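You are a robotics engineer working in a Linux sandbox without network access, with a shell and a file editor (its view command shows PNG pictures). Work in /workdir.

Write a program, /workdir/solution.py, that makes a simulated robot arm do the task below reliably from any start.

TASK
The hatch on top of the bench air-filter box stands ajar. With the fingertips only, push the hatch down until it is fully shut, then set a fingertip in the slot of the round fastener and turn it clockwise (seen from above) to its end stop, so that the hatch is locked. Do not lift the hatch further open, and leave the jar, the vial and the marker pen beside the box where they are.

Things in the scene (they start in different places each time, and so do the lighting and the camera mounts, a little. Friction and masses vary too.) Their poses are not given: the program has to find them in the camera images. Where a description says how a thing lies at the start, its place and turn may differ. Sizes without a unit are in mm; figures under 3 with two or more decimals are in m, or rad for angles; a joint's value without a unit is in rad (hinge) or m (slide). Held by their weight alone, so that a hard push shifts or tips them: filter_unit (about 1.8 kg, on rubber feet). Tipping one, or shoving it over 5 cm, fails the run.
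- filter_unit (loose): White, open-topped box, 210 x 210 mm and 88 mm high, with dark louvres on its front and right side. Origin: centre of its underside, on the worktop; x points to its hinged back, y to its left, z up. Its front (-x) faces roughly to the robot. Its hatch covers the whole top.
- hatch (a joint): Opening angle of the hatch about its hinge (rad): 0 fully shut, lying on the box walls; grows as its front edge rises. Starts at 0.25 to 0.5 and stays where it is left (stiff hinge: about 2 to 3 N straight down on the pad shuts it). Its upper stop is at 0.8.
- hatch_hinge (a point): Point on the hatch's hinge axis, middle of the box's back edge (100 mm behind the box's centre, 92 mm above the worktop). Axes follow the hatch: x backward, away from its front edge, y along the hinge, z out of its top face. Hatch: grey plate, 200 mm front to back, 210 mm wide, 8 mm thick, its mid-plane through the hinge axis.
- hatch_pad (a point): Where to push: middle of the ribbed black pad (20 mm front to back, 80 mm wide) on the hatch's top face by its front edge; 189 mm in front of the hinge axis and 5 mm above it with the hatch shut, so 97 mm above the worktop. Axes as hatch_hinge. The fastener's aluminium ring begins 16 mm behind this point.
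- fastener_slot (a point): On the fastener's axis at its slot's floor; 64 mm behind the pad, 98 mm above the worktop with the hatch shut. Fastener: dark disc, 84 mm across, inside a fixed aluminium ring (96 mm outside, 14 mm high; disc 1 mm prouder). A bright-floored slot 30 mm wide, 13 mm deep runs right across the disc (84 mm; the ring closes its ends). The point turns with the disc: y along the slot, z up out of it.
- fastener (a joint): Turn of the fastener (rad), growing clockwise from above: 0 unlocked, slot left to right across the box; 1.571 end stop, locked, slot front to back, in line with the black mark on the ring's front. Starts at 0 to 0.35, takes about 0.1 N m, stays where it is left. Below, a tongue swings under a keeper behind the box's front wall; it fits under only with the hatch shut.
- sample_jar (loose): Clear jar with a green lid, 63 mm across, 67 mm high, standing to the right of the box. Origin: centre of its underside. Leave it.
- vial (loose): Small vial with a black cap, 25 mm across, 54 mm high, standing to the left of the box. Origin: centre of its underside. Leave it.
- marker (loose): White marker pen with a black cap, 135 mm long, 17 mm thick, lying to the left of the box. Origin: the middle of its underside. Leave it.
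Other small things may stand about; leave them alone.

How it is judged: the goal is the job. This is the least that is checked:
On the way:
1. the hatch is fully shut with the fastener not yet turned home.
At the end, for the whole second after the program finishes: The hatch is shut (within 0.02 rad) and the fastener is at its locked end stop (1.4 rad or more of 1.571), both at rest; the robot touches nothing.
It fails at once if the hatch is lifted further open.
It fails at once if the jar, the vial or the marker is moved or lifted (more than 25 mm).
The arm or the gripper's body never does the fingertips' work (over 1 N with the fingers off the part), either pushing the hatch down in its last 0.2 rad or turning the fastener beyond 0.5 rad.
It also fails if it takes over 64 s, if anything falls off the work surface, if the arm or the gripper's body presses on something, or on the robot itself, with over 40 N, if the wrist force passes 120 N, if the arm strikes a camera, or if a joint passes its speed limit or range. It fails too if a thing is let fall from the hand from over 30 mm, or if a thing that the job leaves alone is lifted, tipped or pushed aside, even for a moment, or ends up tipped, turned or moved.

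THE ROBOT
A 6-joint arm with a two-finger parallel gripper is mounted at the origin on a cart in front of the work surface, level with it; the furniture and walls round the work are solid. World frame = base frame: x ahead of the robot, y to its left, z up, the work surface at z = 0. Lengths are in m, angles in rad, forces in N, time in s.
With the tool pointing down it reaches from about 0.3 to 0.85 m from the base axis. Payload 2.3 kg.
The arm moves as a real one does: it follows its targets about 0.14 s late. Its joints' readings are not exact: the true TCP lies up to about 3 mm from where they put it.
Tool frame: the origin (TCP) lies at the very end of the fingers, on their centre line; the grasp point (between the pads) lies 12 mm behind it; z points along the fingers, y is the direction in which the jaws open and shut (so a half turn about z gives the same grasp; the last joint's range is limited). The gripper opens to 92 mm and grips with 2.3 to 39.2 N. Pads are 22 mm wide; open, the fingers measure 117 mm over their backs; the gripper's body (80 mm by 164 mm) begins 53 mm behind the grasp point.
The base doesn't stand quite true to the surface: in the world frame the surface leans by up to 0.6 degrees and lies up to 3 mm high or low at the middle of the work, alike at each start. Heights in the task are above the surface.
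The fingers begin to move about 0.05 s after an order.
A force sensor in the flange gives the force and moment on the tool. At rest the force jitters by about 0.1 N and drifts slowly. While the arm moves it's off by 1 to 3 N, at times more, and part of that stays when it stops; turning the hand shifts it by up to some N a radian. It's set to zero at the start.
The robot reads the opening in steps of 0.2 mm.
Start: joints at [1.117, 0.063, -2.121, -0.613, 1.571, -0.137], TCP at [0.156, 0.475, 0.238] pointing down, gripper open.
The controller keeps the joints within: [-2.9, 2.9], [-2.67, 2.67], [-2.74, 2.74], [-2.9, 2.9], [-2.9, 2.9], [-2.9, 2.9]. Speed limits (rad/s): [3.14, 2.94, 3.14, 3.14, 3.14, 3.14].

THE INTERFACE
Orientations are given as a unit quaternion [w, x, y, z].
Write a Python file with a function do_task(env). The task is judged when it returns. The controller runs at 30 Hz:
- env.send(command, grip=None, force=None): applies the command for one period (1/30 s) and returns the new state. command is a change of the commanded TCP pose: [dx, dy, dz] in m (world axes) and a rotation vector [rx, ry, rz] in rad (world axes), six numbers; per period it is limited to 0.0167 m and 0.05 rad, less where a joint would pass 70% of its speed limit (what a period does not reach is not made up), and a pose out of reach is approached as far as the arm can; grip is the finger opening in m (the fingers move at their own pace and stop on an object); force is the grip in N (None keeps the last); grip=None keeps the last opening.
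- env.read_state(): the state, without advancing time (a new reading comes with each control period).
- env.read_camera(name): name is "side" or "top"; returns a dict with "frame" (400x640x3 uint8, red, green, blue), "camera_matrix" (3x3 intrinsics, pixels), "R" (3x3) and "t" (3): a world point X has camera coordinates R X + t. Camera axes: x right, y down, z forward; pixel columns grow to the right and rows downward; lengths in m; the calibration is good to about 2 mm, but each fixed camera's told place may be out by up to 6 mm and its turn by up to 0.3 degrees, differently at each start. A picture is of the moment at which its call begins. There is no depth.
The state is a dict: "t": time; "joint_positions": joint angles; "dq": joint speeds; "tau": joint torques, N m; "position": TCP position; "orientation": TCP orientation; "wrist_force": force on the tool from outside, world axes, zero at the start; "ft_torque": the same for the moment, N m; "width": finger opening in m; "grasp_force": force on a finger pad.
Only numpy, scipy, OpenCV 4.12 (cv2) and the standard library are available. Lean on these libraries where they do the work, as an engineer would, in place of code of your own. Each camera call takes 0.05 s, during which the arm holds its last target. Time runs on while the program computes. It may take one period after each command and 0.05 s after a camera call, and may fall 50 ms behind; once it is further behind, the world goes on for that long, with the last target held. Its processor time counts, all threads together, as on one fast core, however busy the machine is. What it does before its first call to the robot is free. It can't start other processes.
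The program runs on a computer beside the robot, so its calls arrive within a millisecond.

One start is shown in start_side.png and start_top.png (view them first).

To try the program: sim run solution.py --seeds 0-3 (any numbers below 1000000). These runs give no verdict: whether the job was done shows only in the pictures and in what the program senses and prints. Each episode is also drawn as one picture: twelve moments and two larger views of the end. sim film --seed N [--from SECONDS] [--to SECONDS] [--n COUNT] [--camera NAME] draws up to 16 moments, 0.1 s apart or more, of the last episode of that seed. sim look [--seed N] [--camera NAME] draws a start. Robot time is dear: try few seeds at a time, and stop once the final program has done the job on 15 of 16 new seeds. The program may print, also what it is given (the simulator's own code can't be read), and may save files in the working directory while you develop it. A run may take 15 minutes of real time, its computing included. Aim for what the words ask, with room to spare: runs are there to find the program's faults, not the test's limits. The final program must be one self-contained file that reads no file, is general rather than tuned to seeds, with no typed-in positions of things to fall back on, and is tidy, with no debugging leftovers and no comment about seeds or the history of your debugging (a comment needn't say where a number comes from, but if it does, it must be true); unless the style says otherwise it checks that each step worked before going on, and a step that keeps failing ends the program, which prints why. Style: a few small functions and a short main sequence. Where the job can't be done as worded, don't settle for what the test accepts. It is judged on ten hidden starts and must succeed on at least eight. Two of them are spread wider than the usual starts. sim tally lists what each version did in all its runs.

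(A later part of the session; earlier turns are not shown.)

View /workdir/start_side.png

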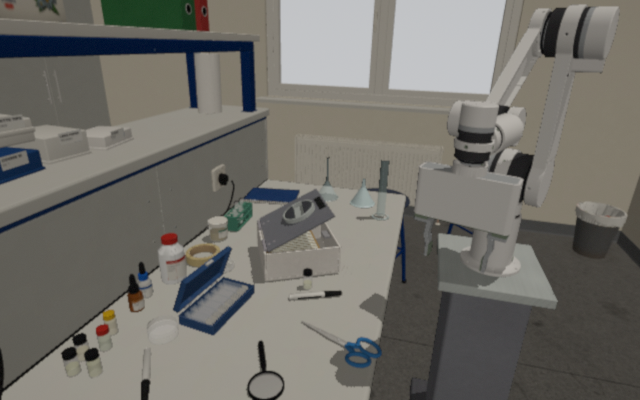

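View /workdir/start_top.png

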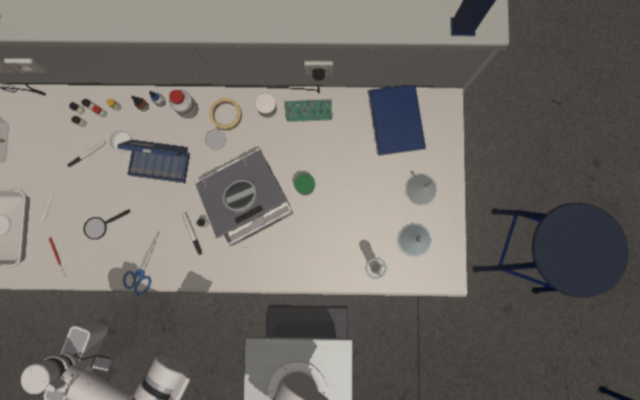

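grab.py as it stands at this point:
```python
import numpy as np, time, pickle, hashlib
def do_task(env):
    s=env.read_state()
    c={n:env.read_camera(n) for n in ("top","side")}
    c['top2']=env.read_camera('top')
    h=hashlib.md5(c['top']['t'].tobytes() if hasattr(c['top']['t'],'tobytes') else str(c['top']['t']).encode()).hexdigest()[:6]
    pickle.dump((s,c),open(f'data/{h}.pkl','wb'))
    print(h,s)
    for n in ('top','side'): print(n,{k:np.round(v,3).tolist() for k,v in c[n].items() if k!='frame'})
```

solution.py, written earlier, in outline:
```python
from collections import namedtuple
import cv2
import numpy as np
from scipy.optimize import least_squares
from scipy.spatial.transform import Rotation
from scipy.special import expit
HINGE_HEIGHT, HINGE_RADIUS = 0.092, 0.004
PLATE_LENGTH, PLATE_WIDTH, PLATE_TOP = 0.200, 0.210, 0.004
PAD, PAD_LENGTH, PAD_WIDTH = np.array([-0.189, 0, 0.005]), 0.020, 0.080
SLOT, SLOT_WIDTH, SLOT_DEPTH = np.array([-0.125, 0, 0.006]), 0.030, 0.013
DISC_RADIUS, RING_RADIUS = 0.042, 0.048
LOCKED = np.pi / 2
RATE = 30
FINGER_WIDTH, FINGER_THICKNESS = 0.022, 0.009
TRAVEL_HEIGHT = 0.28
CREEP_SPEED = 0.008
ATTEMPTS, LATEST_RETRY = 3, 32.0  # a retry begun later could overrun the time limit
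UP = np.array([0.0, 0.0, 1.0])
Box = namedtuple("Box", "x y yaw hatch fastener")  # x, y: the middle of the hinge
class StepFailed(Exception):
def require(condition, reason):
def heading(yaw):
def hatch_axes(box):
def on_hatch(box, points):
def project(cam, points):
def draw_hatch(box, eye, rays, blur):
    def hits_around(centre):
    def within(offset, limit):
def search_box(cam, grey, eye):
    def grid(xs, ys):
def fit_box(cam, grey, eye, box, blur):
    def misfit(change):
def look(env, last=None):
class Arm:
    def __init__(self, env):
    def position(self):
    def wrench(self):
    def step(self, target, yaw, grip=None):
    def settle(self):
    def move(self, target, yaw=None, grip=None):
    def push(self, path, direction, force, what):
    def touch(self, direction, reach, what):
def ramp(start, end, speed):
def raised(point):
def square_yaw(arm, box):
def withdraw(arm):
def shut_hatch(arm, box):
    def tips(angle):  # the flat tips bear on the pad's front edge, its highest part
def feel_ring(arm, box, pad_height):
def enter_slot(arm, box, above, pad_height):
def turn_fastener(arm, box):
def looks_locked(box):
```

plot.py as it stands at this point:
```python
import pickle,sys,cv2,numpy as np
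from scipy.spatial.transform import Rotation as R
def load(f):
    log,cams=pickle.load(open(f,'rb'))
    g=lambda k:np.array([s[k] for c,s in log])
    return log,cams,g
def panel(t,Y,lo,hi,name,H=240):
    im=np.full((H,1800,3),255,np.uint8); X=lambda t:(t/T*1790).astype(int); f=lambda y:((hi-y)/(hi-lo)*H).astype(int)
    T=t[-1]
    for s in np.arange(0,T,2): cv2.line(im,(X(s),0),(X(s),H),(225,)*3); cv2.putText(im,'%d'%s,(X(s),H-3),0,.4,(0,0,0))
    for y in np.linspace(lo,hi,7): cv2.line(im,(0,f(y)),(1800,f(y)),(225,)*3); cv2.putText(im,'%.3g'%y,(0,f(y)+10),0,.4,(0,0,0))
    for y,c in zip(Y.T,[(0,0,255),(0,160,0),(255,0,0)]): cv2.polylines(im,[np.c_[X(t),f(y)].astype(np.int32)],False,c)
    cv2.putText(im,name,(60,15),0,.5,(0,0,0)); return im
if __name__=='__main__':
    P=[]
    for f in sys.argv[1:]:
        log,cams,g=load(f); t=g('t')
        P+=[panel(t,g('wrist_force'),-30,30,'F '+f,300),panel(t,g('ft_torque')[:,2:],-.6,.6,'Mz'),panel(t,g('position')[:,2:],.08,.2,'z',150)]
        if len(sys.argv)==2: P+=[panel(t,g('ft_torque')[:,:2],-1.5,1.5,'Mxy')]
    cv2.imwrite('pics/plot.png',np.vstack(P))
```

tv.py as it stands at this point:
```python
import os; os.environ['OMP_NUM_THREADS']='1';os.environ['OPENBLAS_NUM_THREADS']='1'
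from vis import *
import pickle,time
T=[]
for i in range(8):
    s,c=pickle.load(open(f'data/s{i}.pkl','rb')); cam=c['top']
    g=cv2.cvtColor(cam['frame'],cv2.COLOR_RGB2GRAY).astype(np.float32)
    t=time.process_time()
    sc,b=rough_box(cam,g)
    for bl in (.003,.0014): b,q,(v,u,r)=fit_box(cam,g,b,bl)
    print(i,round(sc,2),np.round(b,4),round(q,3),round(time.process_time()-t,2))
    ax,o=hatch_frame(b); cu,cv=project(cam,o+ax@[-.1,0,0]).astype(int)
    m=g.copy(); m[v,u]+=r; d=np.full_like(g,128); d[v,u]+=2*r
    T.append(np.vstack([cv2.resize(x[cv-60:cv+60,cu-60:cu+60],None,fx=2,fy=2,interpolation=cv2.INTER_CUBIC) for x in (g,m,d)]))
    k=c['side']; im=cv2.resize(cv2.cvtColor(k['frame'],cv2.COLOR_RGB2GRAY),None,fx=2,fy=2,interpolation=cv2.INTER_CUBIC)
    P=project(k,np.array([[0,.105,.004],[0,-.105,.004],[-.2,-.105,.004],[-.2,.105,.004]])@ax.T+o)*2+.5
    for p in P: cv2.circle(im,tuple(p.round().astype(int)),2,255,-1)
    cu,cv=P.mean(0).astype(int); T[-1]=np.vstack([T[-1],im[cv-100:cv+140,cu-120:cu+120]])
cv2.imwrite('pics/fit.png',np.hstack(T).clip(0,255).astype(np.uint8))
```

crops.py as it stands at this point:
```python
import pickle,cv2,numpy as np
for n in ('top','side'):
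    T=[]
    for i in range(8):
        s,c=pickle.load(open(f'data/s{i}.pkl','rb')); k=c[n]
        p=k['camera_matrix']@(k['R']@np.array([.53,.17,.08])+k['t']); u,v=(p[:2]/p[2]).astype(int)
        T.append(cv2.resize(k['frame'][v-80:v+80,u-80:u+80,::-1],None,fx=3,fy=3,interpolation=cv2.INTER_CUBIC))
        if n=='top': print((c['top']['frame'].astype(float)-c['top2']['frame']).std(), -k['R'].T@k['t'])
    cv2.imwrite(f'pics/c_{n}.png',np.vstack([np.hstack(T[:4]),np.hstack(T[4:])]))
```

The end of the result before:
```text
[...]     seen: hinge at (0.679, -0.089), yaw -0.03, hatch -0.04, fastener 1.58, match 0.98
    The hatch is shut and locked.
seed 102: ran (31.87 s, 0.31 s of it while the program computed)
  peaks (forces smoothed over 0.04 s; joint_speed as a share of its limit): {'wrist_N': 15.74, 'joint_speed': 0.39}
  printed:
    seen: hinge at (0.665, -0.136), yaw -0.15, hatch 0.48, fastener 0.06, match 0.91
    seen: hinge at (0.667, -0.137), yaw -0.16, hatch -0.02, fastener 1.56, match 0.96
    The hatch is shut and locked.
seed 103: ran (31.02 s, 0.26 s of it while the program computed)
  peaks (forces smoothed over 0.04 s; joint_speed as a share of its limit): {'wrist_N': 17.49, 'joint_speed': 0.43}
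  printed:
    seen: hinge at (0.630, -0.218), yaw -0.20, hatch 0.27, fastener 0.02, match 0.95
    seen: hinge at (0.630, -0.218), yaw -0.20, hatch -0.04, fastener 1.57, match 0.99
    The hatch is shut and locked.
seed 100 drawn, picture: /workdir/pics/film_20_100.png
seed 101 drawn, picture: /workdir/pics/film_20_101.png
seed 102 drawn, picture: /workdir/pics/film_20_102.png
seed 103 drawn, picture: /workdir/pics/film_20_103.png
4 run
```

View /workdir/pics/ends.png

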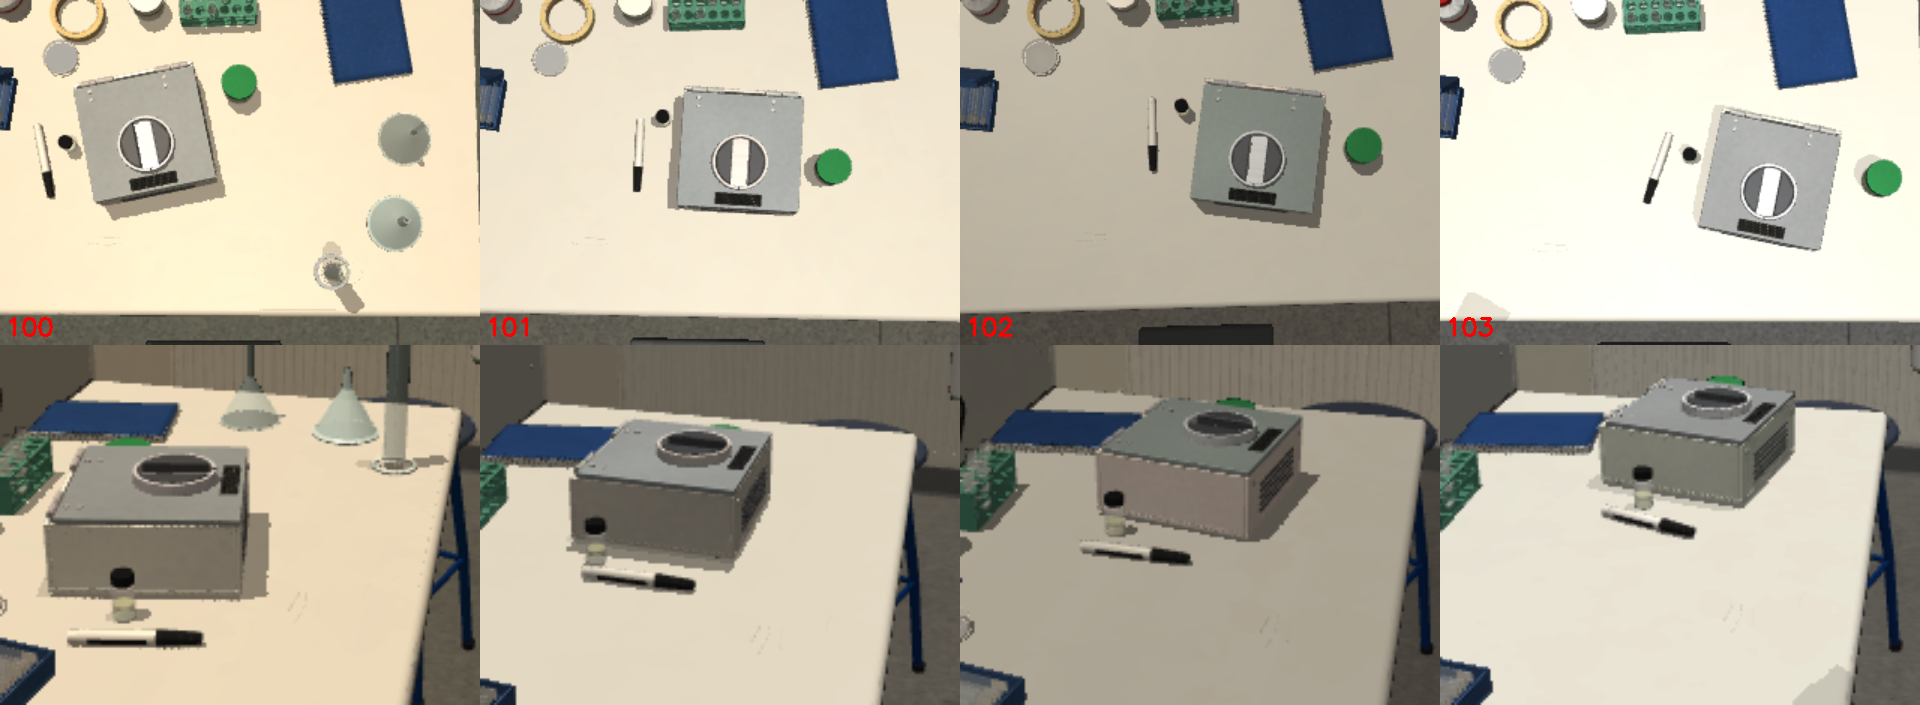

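```bash
cd /workdir; sed -n '/^_turn=/,$p' tail2.txt > tail3.txt; cat solution.py tail3.txt tail.txt > dev.py; sim run dev.py --seeds 101 | tee out.txt; f=$(grep -o 'data/log.*pkl' out.txt); python3 plot.py $f; python3 - $f <<'E'
import sys,pickle,cv2,numpy as np
log,cams=pickle.load(open(sys.argv[1],'rb'))
im=np.hstack([cv2.resize(c['frame'][120:250,260:410,::-1],None,fx=6,fy=4,interpolation=cv2.INTER_CUBIC) for c in cams[:2]])
cv2.imwrite('pics/plot.png',np.vstack([cv2.imread('pics/plot.png'),im]))
E
```

View /workdir/pics/plot.png

```text
seed 101: ran (35.19 s, 0.41 s of it while the program computed)
  peaks (forces smoothed over 0.04 s; joint_speed as a share of its limit): {'wrist_N': 13.01, 'joint_speed': 0.38}
  printed:
    seen: hinge at (0.659, -0.090), yaw -0.04, hatch 0.53, fastener 0.13, match 0.95
      a firm stop under the hatch travel 126.8 z 93.5
      the fastener's ring travel 31.7 z 100.1
      the slot's floor travel 16.4 z 96.1
      the slot's left end travel 21.1 z 99.9
      the slot's right end travel 8.1 z 99.9
    touch - seen, box axes, mm [18.2  2.1  1.1] track [-0.  -0.4 -0.8]
    stop -0.108 q6 1.43
    seen: hinge at (0.679, -0.089), yaw -0.03, hatch -0.04, fastener 1.58, match 0.98
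    The hatch is shut and locked.
    data/log_903406.pkl
seed 101 drawn, picture: /workdir/pics/film_21_101.png
1 run
```

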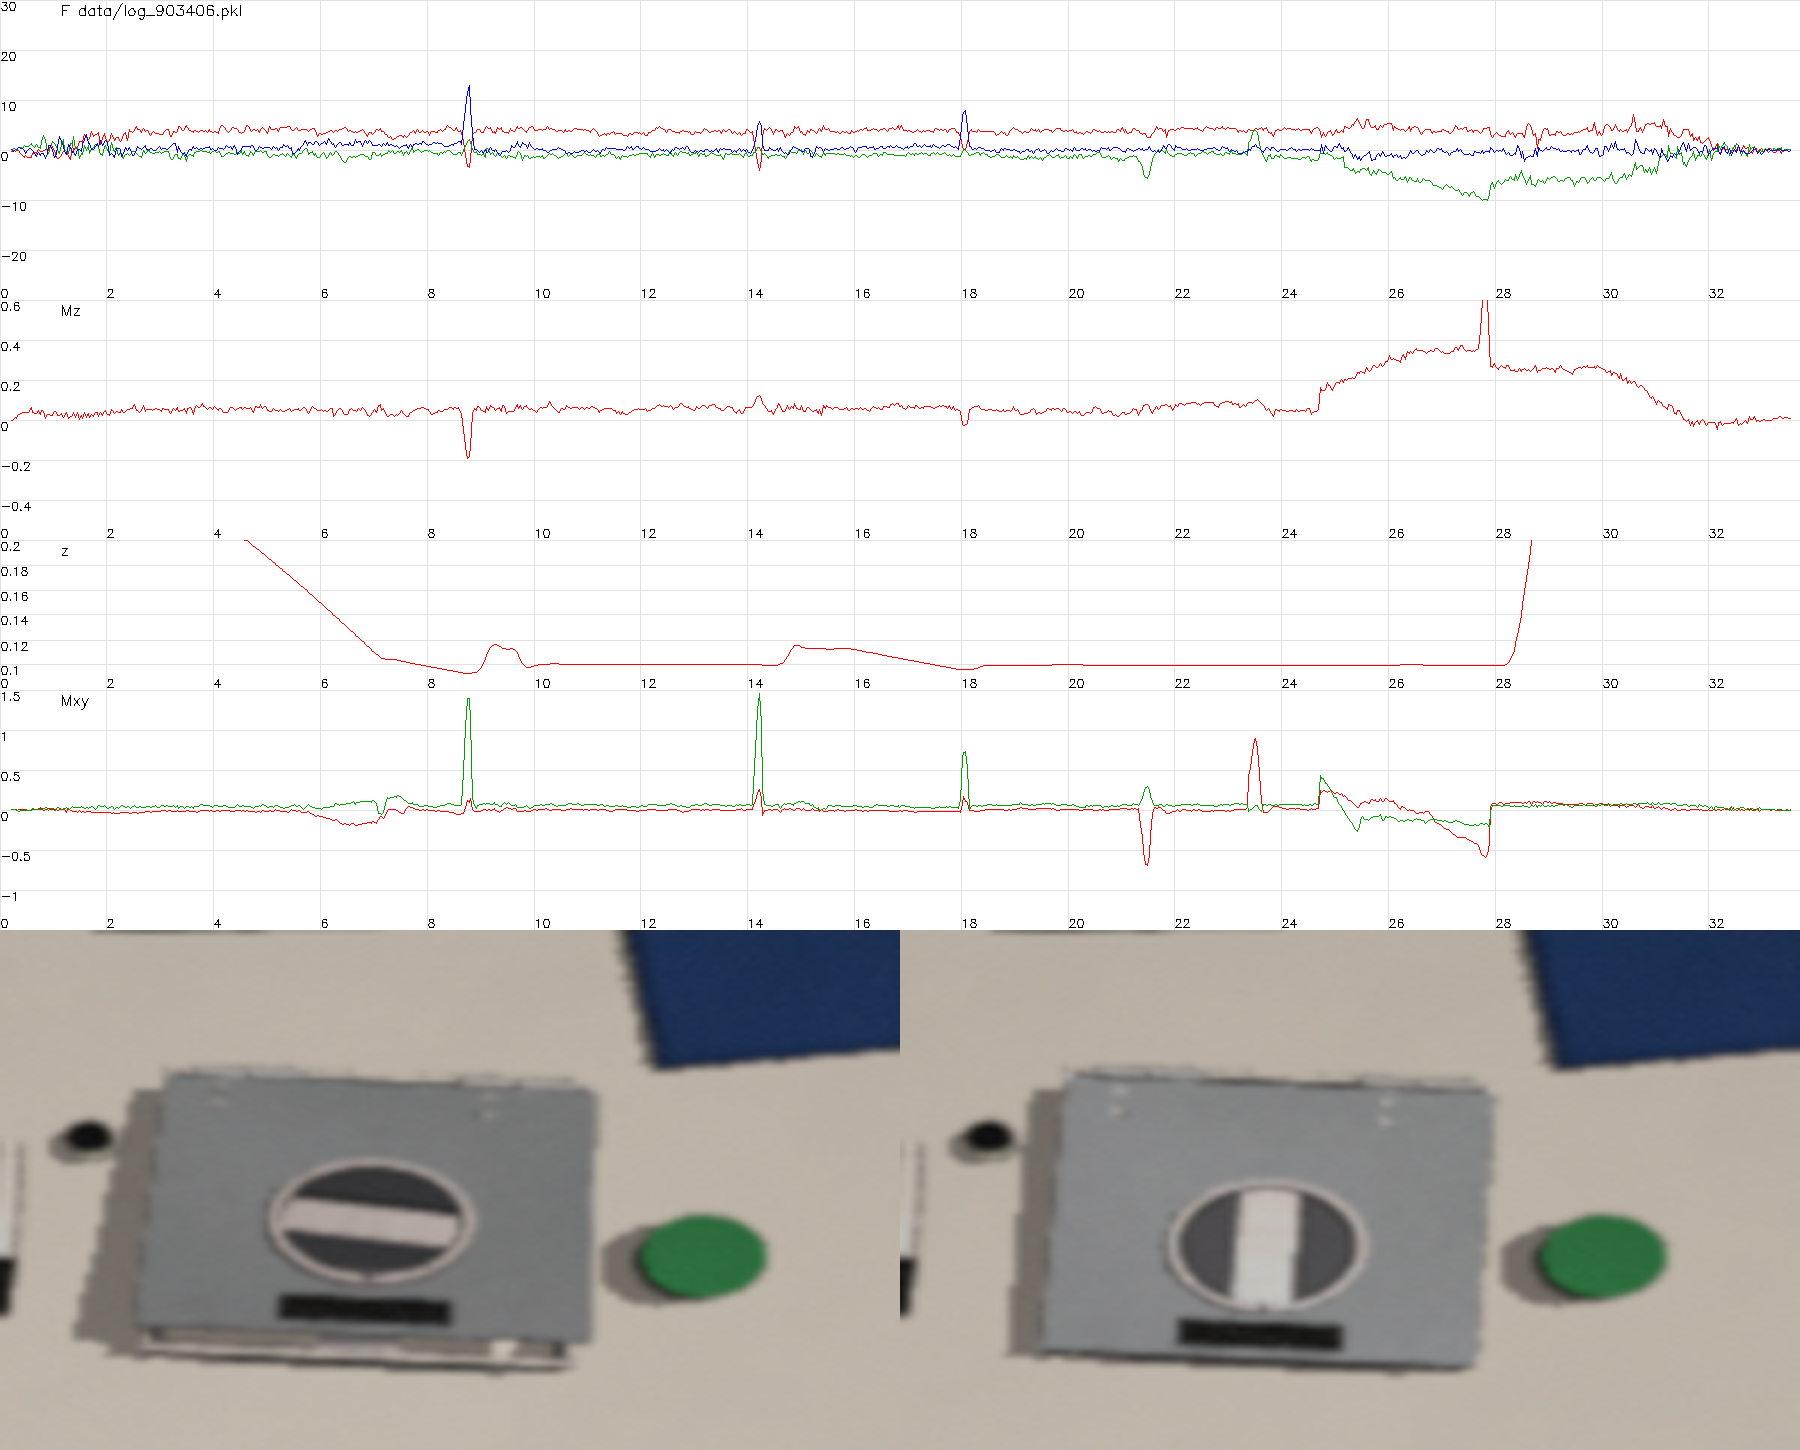

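```bash
cd /workdir; cat > grab.py <<'E'
import pickle
def do_task(env):
    c={n:env.read_camera(n) for n in ("top","side")}
    n='data/g_%d.pkl'%(abs(c['top']['t'][0])*1e7); pickle.dump((None,c),open(n,'wb')); print(n)
E
sim run grab.py --seeds 8-19,100-103 | awk '/^seed .*ran/{s=$2; sub(":","",s)} /data\/g_/{print "mv",$1,"data/s" s ".pkl"}' | sh; ls data
cat > v2.py <<'E'
import os; os.environ['OPENBLAS_NUM_THREADS']='1'
import pickle,cv2,numpy as np
from solution import *
np.set_printoptions(suppress=True,precision=3,linewidth=200)
T=[]
for i in (101,100,4,2):
    cam=pickle.load(open(f'data/s{i}.pkl','rb'))[1]['top']
    g=cv2.cvtColor(cam["frame"], cv2.COLOR_RGB2GRAY).astype(np.float32); eye=-cam['R'].T@cam['t']
    b0=search_box(cam,g,eye); print(i,np.array(b0)); R=[]
    for h in (.25,.35,.45):
        b=b0._replace(hatch=h); d=on_hatch(b0,SLOT)-on_hatch(b,SLOT); b=b._replace(x=b.x+d[0],y=b.y+d[1])
        for bl in (.003,.0012): b,q=fit_box(cam,g,eye,b,bl); print('  ',h,bl,np.array(b),round(q,3))
        R.append((q,b))
    b=max(R)[1]
    cu,cv=project(cam,on_hatch(b,[-.1,0,0])).astype(int); v,u=np.mgrid[cv-48:cv+48,cu-48:cu+48].reshape(2,-1)
    rays=np.c_[u,v,u*0+1]@np.linalg.inv(cam['camera_matrix']).T@cam['R']; A=draw_hatch(b,eye,rays,.0012); m=A@np.linalg.lstsq(A,g[v,u])[0]
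    T.append(np.vstack([cv2.resize(x.reshape(96,96).astype(np.float32),None,fx=5,fy=5,interpolation=cv2.INTER_CUBIC) for x in (g[v,u],128+2*(g[v,u]-m))]))
cv2.imwrite('pics/fit.png',np.hstack(T).clip(0,255).astype(np.uint8))
E
python3 v2.py
```

View /workdir/pics/fit.png

```text
log_493263.pkl
log_548955.pkl
log_576663.pkl
log_584705.pkl
log_593808.pkl
log_612005.pkl
log_834187.pkl
log_903406.pkl
peek.pkl
s0.pkl
s1.pkl
s10.pkl
s100.pkl
s101.pkl
s102.pkl
s103.pkl
s11.pkl
s12.pkl
s13.pkl
s14.pkl
s15.pkl
s16.pkl
s17.pkl
s18.pkl
s19.pkl
s2.pkl
s3.pkl
s4.pkl
s5.pkl
s6.pkl
s7.pkl
s8.pkl
s9.pkl
101 [ 0.671 -0.084  0.     0.45   0.17 ]
   0.25 0.003 [ 0.673 -0.086 -0.022  0.378  0.137] 0.943
   0.25 0.0012 [ 0.673 -0.089 -0.031  0.387  0.134] 0.948
   0.35 0.003 [ 0.674 -0.086 -0.021  0.367  0.138] 0.942
   0.35 0.0012 [ 0.673 -0.089 -0.031  0.385  0.134] 0.948
   0.45 0.003 [ 0.66  -0.088 -0.036  0.519  0.133] 0.954
   0.45 0.0012 [ 0.659 -0.09  -0.04   0.525  0.134] 0.954
100 [0.698 0.11  0.131 0.45  0.17 ]
   0.25 0.003 [0.692 0.114 0.203 0.488 0.167] 0.876
   0.25 0.0012 [0.69  0.115 0.208 0.517 0.182] 0.88
   0.35 0.003 [0.692 0.114 0.203 0.483 0.166] 0.873
   0.35 0.0012 [0.69  0.115 0.208 0.515 0.181] 0.88
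   0.45 0.003 [0.693 0.113 0.196 0.482 0.158] 0.873
   0.45 0.0012 [0.69  0.115 0.208 0.514 0.18 ] 0.879
4 [ 0.711 -0.04   0.     0.45   0.17 ]
   0.25 0.003 [ 0.706 -0.037  0.022  0.454  0.333] 0.916
   0.25 0.0012 [ 0.705 -0.037  0.022  0.471  0.326] 0.909
   0.35 0.003 [ 0.707 -0.037  0.021  0.448  0.33 ] 0.914
   0.35 0.0012 [ 0.705 -0.037  0.023  0.475  0.328] 0.911
   0.45 0.003 [ 0.707 -0.037  0.018  0.45   0.326] 0.915
   0.45 0.0012 [ 0.705 -0.037  0.024  0.476  0.329] 0.912
2 [ 0.571 -0.18  -0.393  0.45   0.17 ]
   0.25 0.003 [ 0.566 -0.185 -0.424  0.452  0.247] 0.908
   0.25 0.0012 [ 0.563 -0.183 -0.429  0.495  0.243] 0.922
   0.35 0.003 [ 0.565 -0.185 -0.425  0.456  0.247] 0.908
   0.35 0.0012 [ 0.563 -0.184 -0.429  0.495  0.243] 0.922
   0.45 0.003 [ 0.564 -0.184 -0.424  0.475  0.248] 0.909
   0.45 0.0012 [ 0.563 -0.183 -0.428  0.501  0.243] 0.924
```

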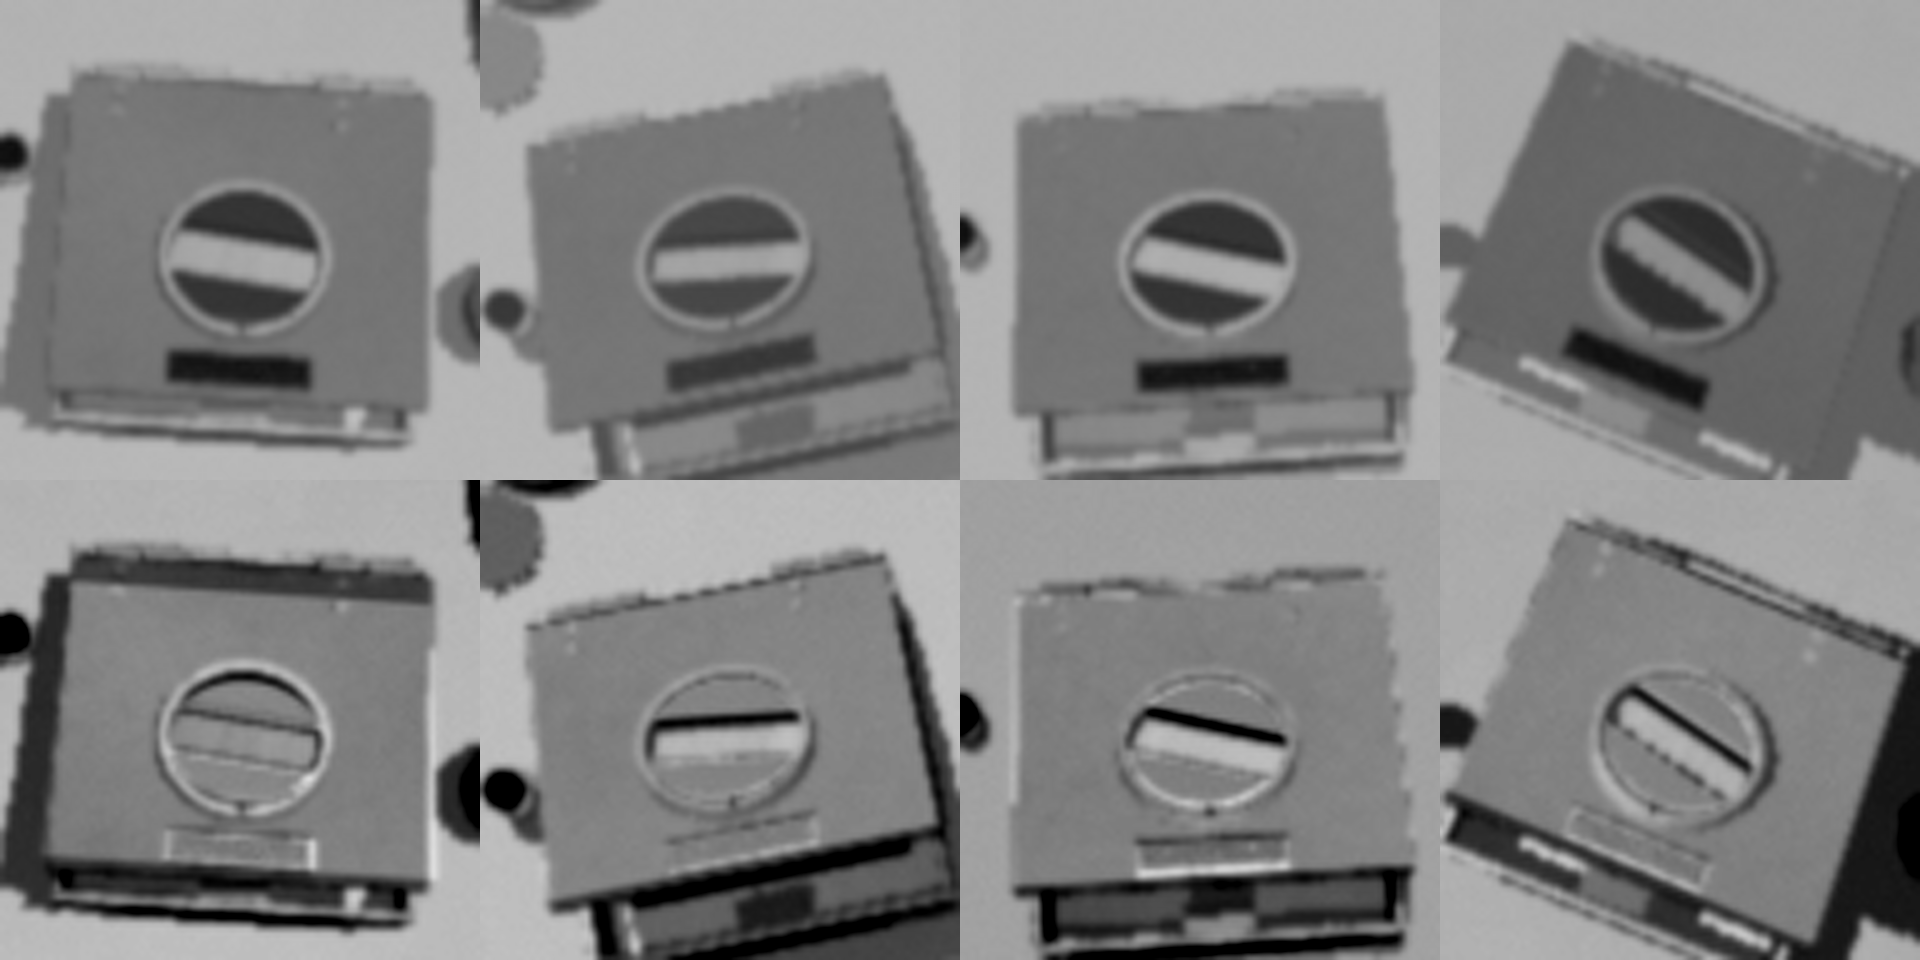

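```bash
cd /workdir; cat > v3.py <<'E'
import os; os.environ['OPENBLAS_NUM_THREADS']='1'
import pickle,cv2,glob,numpy as np,itertools
from solution import *
np.set_printoptions(suppress=True,precision=3,linewidth=220)
def draw(box, eye, rays, blur):
    axes = hatch_axes(box)
    eye, rays = (eye - on_hatch(box, [0, 0, 0])) @ axes, rays @ axes
    def hits_around(centre): return (eye + rays * (centre[2] - eye[2]) / rays[:, 2:] - centre).T[:2]
    def within(offset, limit): return expit((limit - np.abs(offset)) / blur)
    def section(height):
        x,y=hits_around(SLOT+height*UP); r=np.hypot(x,y)
        return within(r,RING_RADIUS),within(r,DISC_RADIUS),within(x*np.cos(box.fastener)-y*np.sin(box.fastener),SLOT_WIDTH/2)
    x, y = hits_around(PAD)
    pad = within(x, PAD_LENGTH / 2) * within(y, PAD_WIDTH / 2)
    ring,disc,slot=section(SLOT_DEPTH); foot,well,floor=section(0)
    return np.column_stack([np.ones_like(pad),pad,np.maximum(ring,foot),ring,disc,disc*slot,disc*np.minimum(slot,floor)])
def fit(cam,grey,eye,box,blur,fix=False):
    corners=[[x,y,PLATE_TOP] for x in (-.055,-.199) for y in (-.07,.07)]
    outline = cv2.convexHull(project(cam, on_hatch(box, corners)).round().astype(np.int32))
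    v, u = np.nonzero(cv2.fillConvexPoly(np.zeros(grey.shape, np.uint8), outline, 1))
    rays = np.column_stack([u, v, np.ones_like(u)]) @ np.linalg.inv(cam["camera_matrix"]).T @ cam["R"]
    seen=grey[v,u]; m=np.array([1,1,1,not fix,1.])
    def misfit(c):
        L=draw(Box(*(box+c*m)),eye,rays,blur); return L@np.linalg.lstsq(L,seen,rcond=None)[0]-seen
    f=least_squares(misfit,np.zeros(5),x_scale=[.003,.003,.03,.05,.1],loss='soft_l1',f_scale=8,ftol=1e-4,max_nfev=20)
    return Box(*(box+f.x*m)),np.corrcoef(seen,seen+f.fun)[0,1]
if __name__=='__main__':
  D=[pickle.load(open(f,'rb'))[1][:2] for f in sorted(glob.glob('data/log*'))]
  for gam,bl in itertools.product((1,2.2),(.0008,.0012,.0016)):
    E=[];Q=[];H=[]
    for cams in D:
        V=[(c,cv2.cvtColor(c['frame'],cv2.COLOR_RGB2GRAY).astype(np.float32),-c['R'].T@c['t']) for c in cams]
        a=search_box(*V[0]); V=[(c,128*(g/128)**gam,e) for c,g,e in V]
        for k in (.003,bl,bl): a,q=fit(*V[0],a,k)
        b=a._replace(hatch=0,fastener=1.57)
        for k in (.003,bl,bl): b,_=fit(*V[1],b,k,True)
        c,_=fit(*V[1],b,bl)
        E.append(np.r_[(on_hatch(a._replace(hatch=0),SLOT)-on_hatch(b,SLOT))@hatch_axes(b)*1000,a.yaw-b.yaw,a.hatch,c.hatch,c.fastener,q])
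    E=np.array(E).T; print(gam,bl); 
    for n,e in zip('dx dy - dyaw h0 h1 f1 q'.split(),E):
        if n!='-':print('   ',n,e)
E
python3 v3.py
```

```text
1 0.0008
    dx [-1.674  1.356 -2.497 -1.757 -0.49  -0.322 -1.54  -0.304]
    dy [ 0.53  -1.16   0.343 -0.284 -0.285 -0.023 -0.196 -0.12 ]
    dyaw [ 0.012  0.012  0.002  0.006 -0.004  0.004  0.007 -0.002]
    h0 [0.498 0.468 0.504 0.354 0.309 0.272 0.497 0.335]
    h1 [-0.039 -0.03  -0.046 -0.026 -0.007 -0.041 -0.023 -0.037]
    f1 [1.563 1.573 1.577 1.566 1.573 1.573 1.563 1.573]
    q [0.956 0.974 0.97  0.981 0.982 0.981 0.974 0.977]
1 0.0012
    dx [-1.712  1.586 -2.397 -1.37   0.189  0.439 -1.484  0.074]
    dy [ 0.677 -1.159  0.331 -0.327 -0.391  0.09  -0.231 -0.037]
    dyaw [ 0.013  0.012  0.004  0.003 -0.003  0.004  0.004 -0.003]
    h0 [0.499 0.465 0.503 0.348 0.299 0.262 0.496 0.33 ]
    h1 [-0.039 -0.026 -0.049 -0.03  -0.011 -0.032 -0.023 -0.044]
    f1 [1.56  1.574 1.575 1.567 1.572 1.572 1.565 1.575]
    q [0.962 0.982 0.979 0.986 0.987 0.987 0.981 0.985]
1 0.0016
    dx [-1.784  1.669 -2.498 -1.135  1.194  0.981 -1.562  0.477]
    dy [ 1.116 -1.191  0.272 -0.401 -0.606  0.157 -0.34   0.016]
    dyaw [ 0.019  0.012  0.003  0.001 -0.     0.002  0.003 -0.003]
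    h0 [0.499 0.465 0.503 0.345 0.283 0.253 0.498 0.325]
    h1 [-0.049 -0.024 -0.051 -0.035 -0.014 -0.033 -0.025 -0.049]
    f1 [1.555 1.573 1.576 1.568 1.57  1.572 1.567 1.573]
    q [0.963 0.984 0.983 0.985 0.987 0.987 0.982 0.986]
2.2 0.0008
    dx [-0.778  2.518 -1.292 -1.53  -1.064 -0.792 -0.548 -0.052]
    dy [ 0.492 -1.283  0.207 -0.459 -0.044 -0.308 -0.238 -0.061]
    dyaw [ 0.013  0.012 -0.    -0.001 -0.003  0.004 -0.002 -0.003]
    h0 [0.489 0.453 0.489 0.352 0.318 0.281 0.486 0.33 ]
    h1 [-0.038 -0.02  -0.041 -0.021 -0.007 -0.016 -0.01  -0.041]
    f1 [1.563 1.574 1.575 1.567 1.571 1.575 1.563 1.574]
    q [0.933 0.976 0.971 0.98  0.976 0.98  0.971 0.978]
2.2 0.0012
    dx [-0.794  2.639 -1.075 -1.3   -1.195 -0.292 -0.499  0.285]
    dy [ 0.895 -1.39   0.039 -0.704  0.299 -0.394 -0.475  0.031]
    dyaw [ 0.016  0.01   0.001 -0.003 -0.003  0.002 -0.003 -0.004]
    h0 [0.489 0.453 0.488 0.349 0.325 0.274 0.487 0.327]
    h1 [-0.038 -0.019 -0.035 -0.024 -0.009 -0.016 -0.011 -0.042]
    f1 [1.559 1.575 1.576 1.569 1.569 1.576 1.567 1.572]
    q [0.938 0.982 0.978 0.983 0.981 0.984 0.975 0.984]
2.2 0.0016
    dx [-0.891  2.666 -1.198 -1.145 -0.36   0.001 -0.62   0.49 ]
    dy [ 1.519 -1.491 -0.2   -0.952  0.228 -0.599 -0.721  0.116]
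    dyaw [ 0.021  0.009 -0.002 -0.004 -0.001 -0.002 -0.005 -0.002]
    h0 [0.49  0.455 0.491 0.348 0.313 0.271 0.489 0.326]
    h1 [-0.037 -0.027 -0.036 -0.027 -0.011 -0.02  -0.014 -0.043]
    f1 [1.553 1.575 1.578 1.569 1.566 1.578 1.568 1.571]
    q [0.937 0.981 0.979 0.982 0.979 0.983 0.974 0.984]
```

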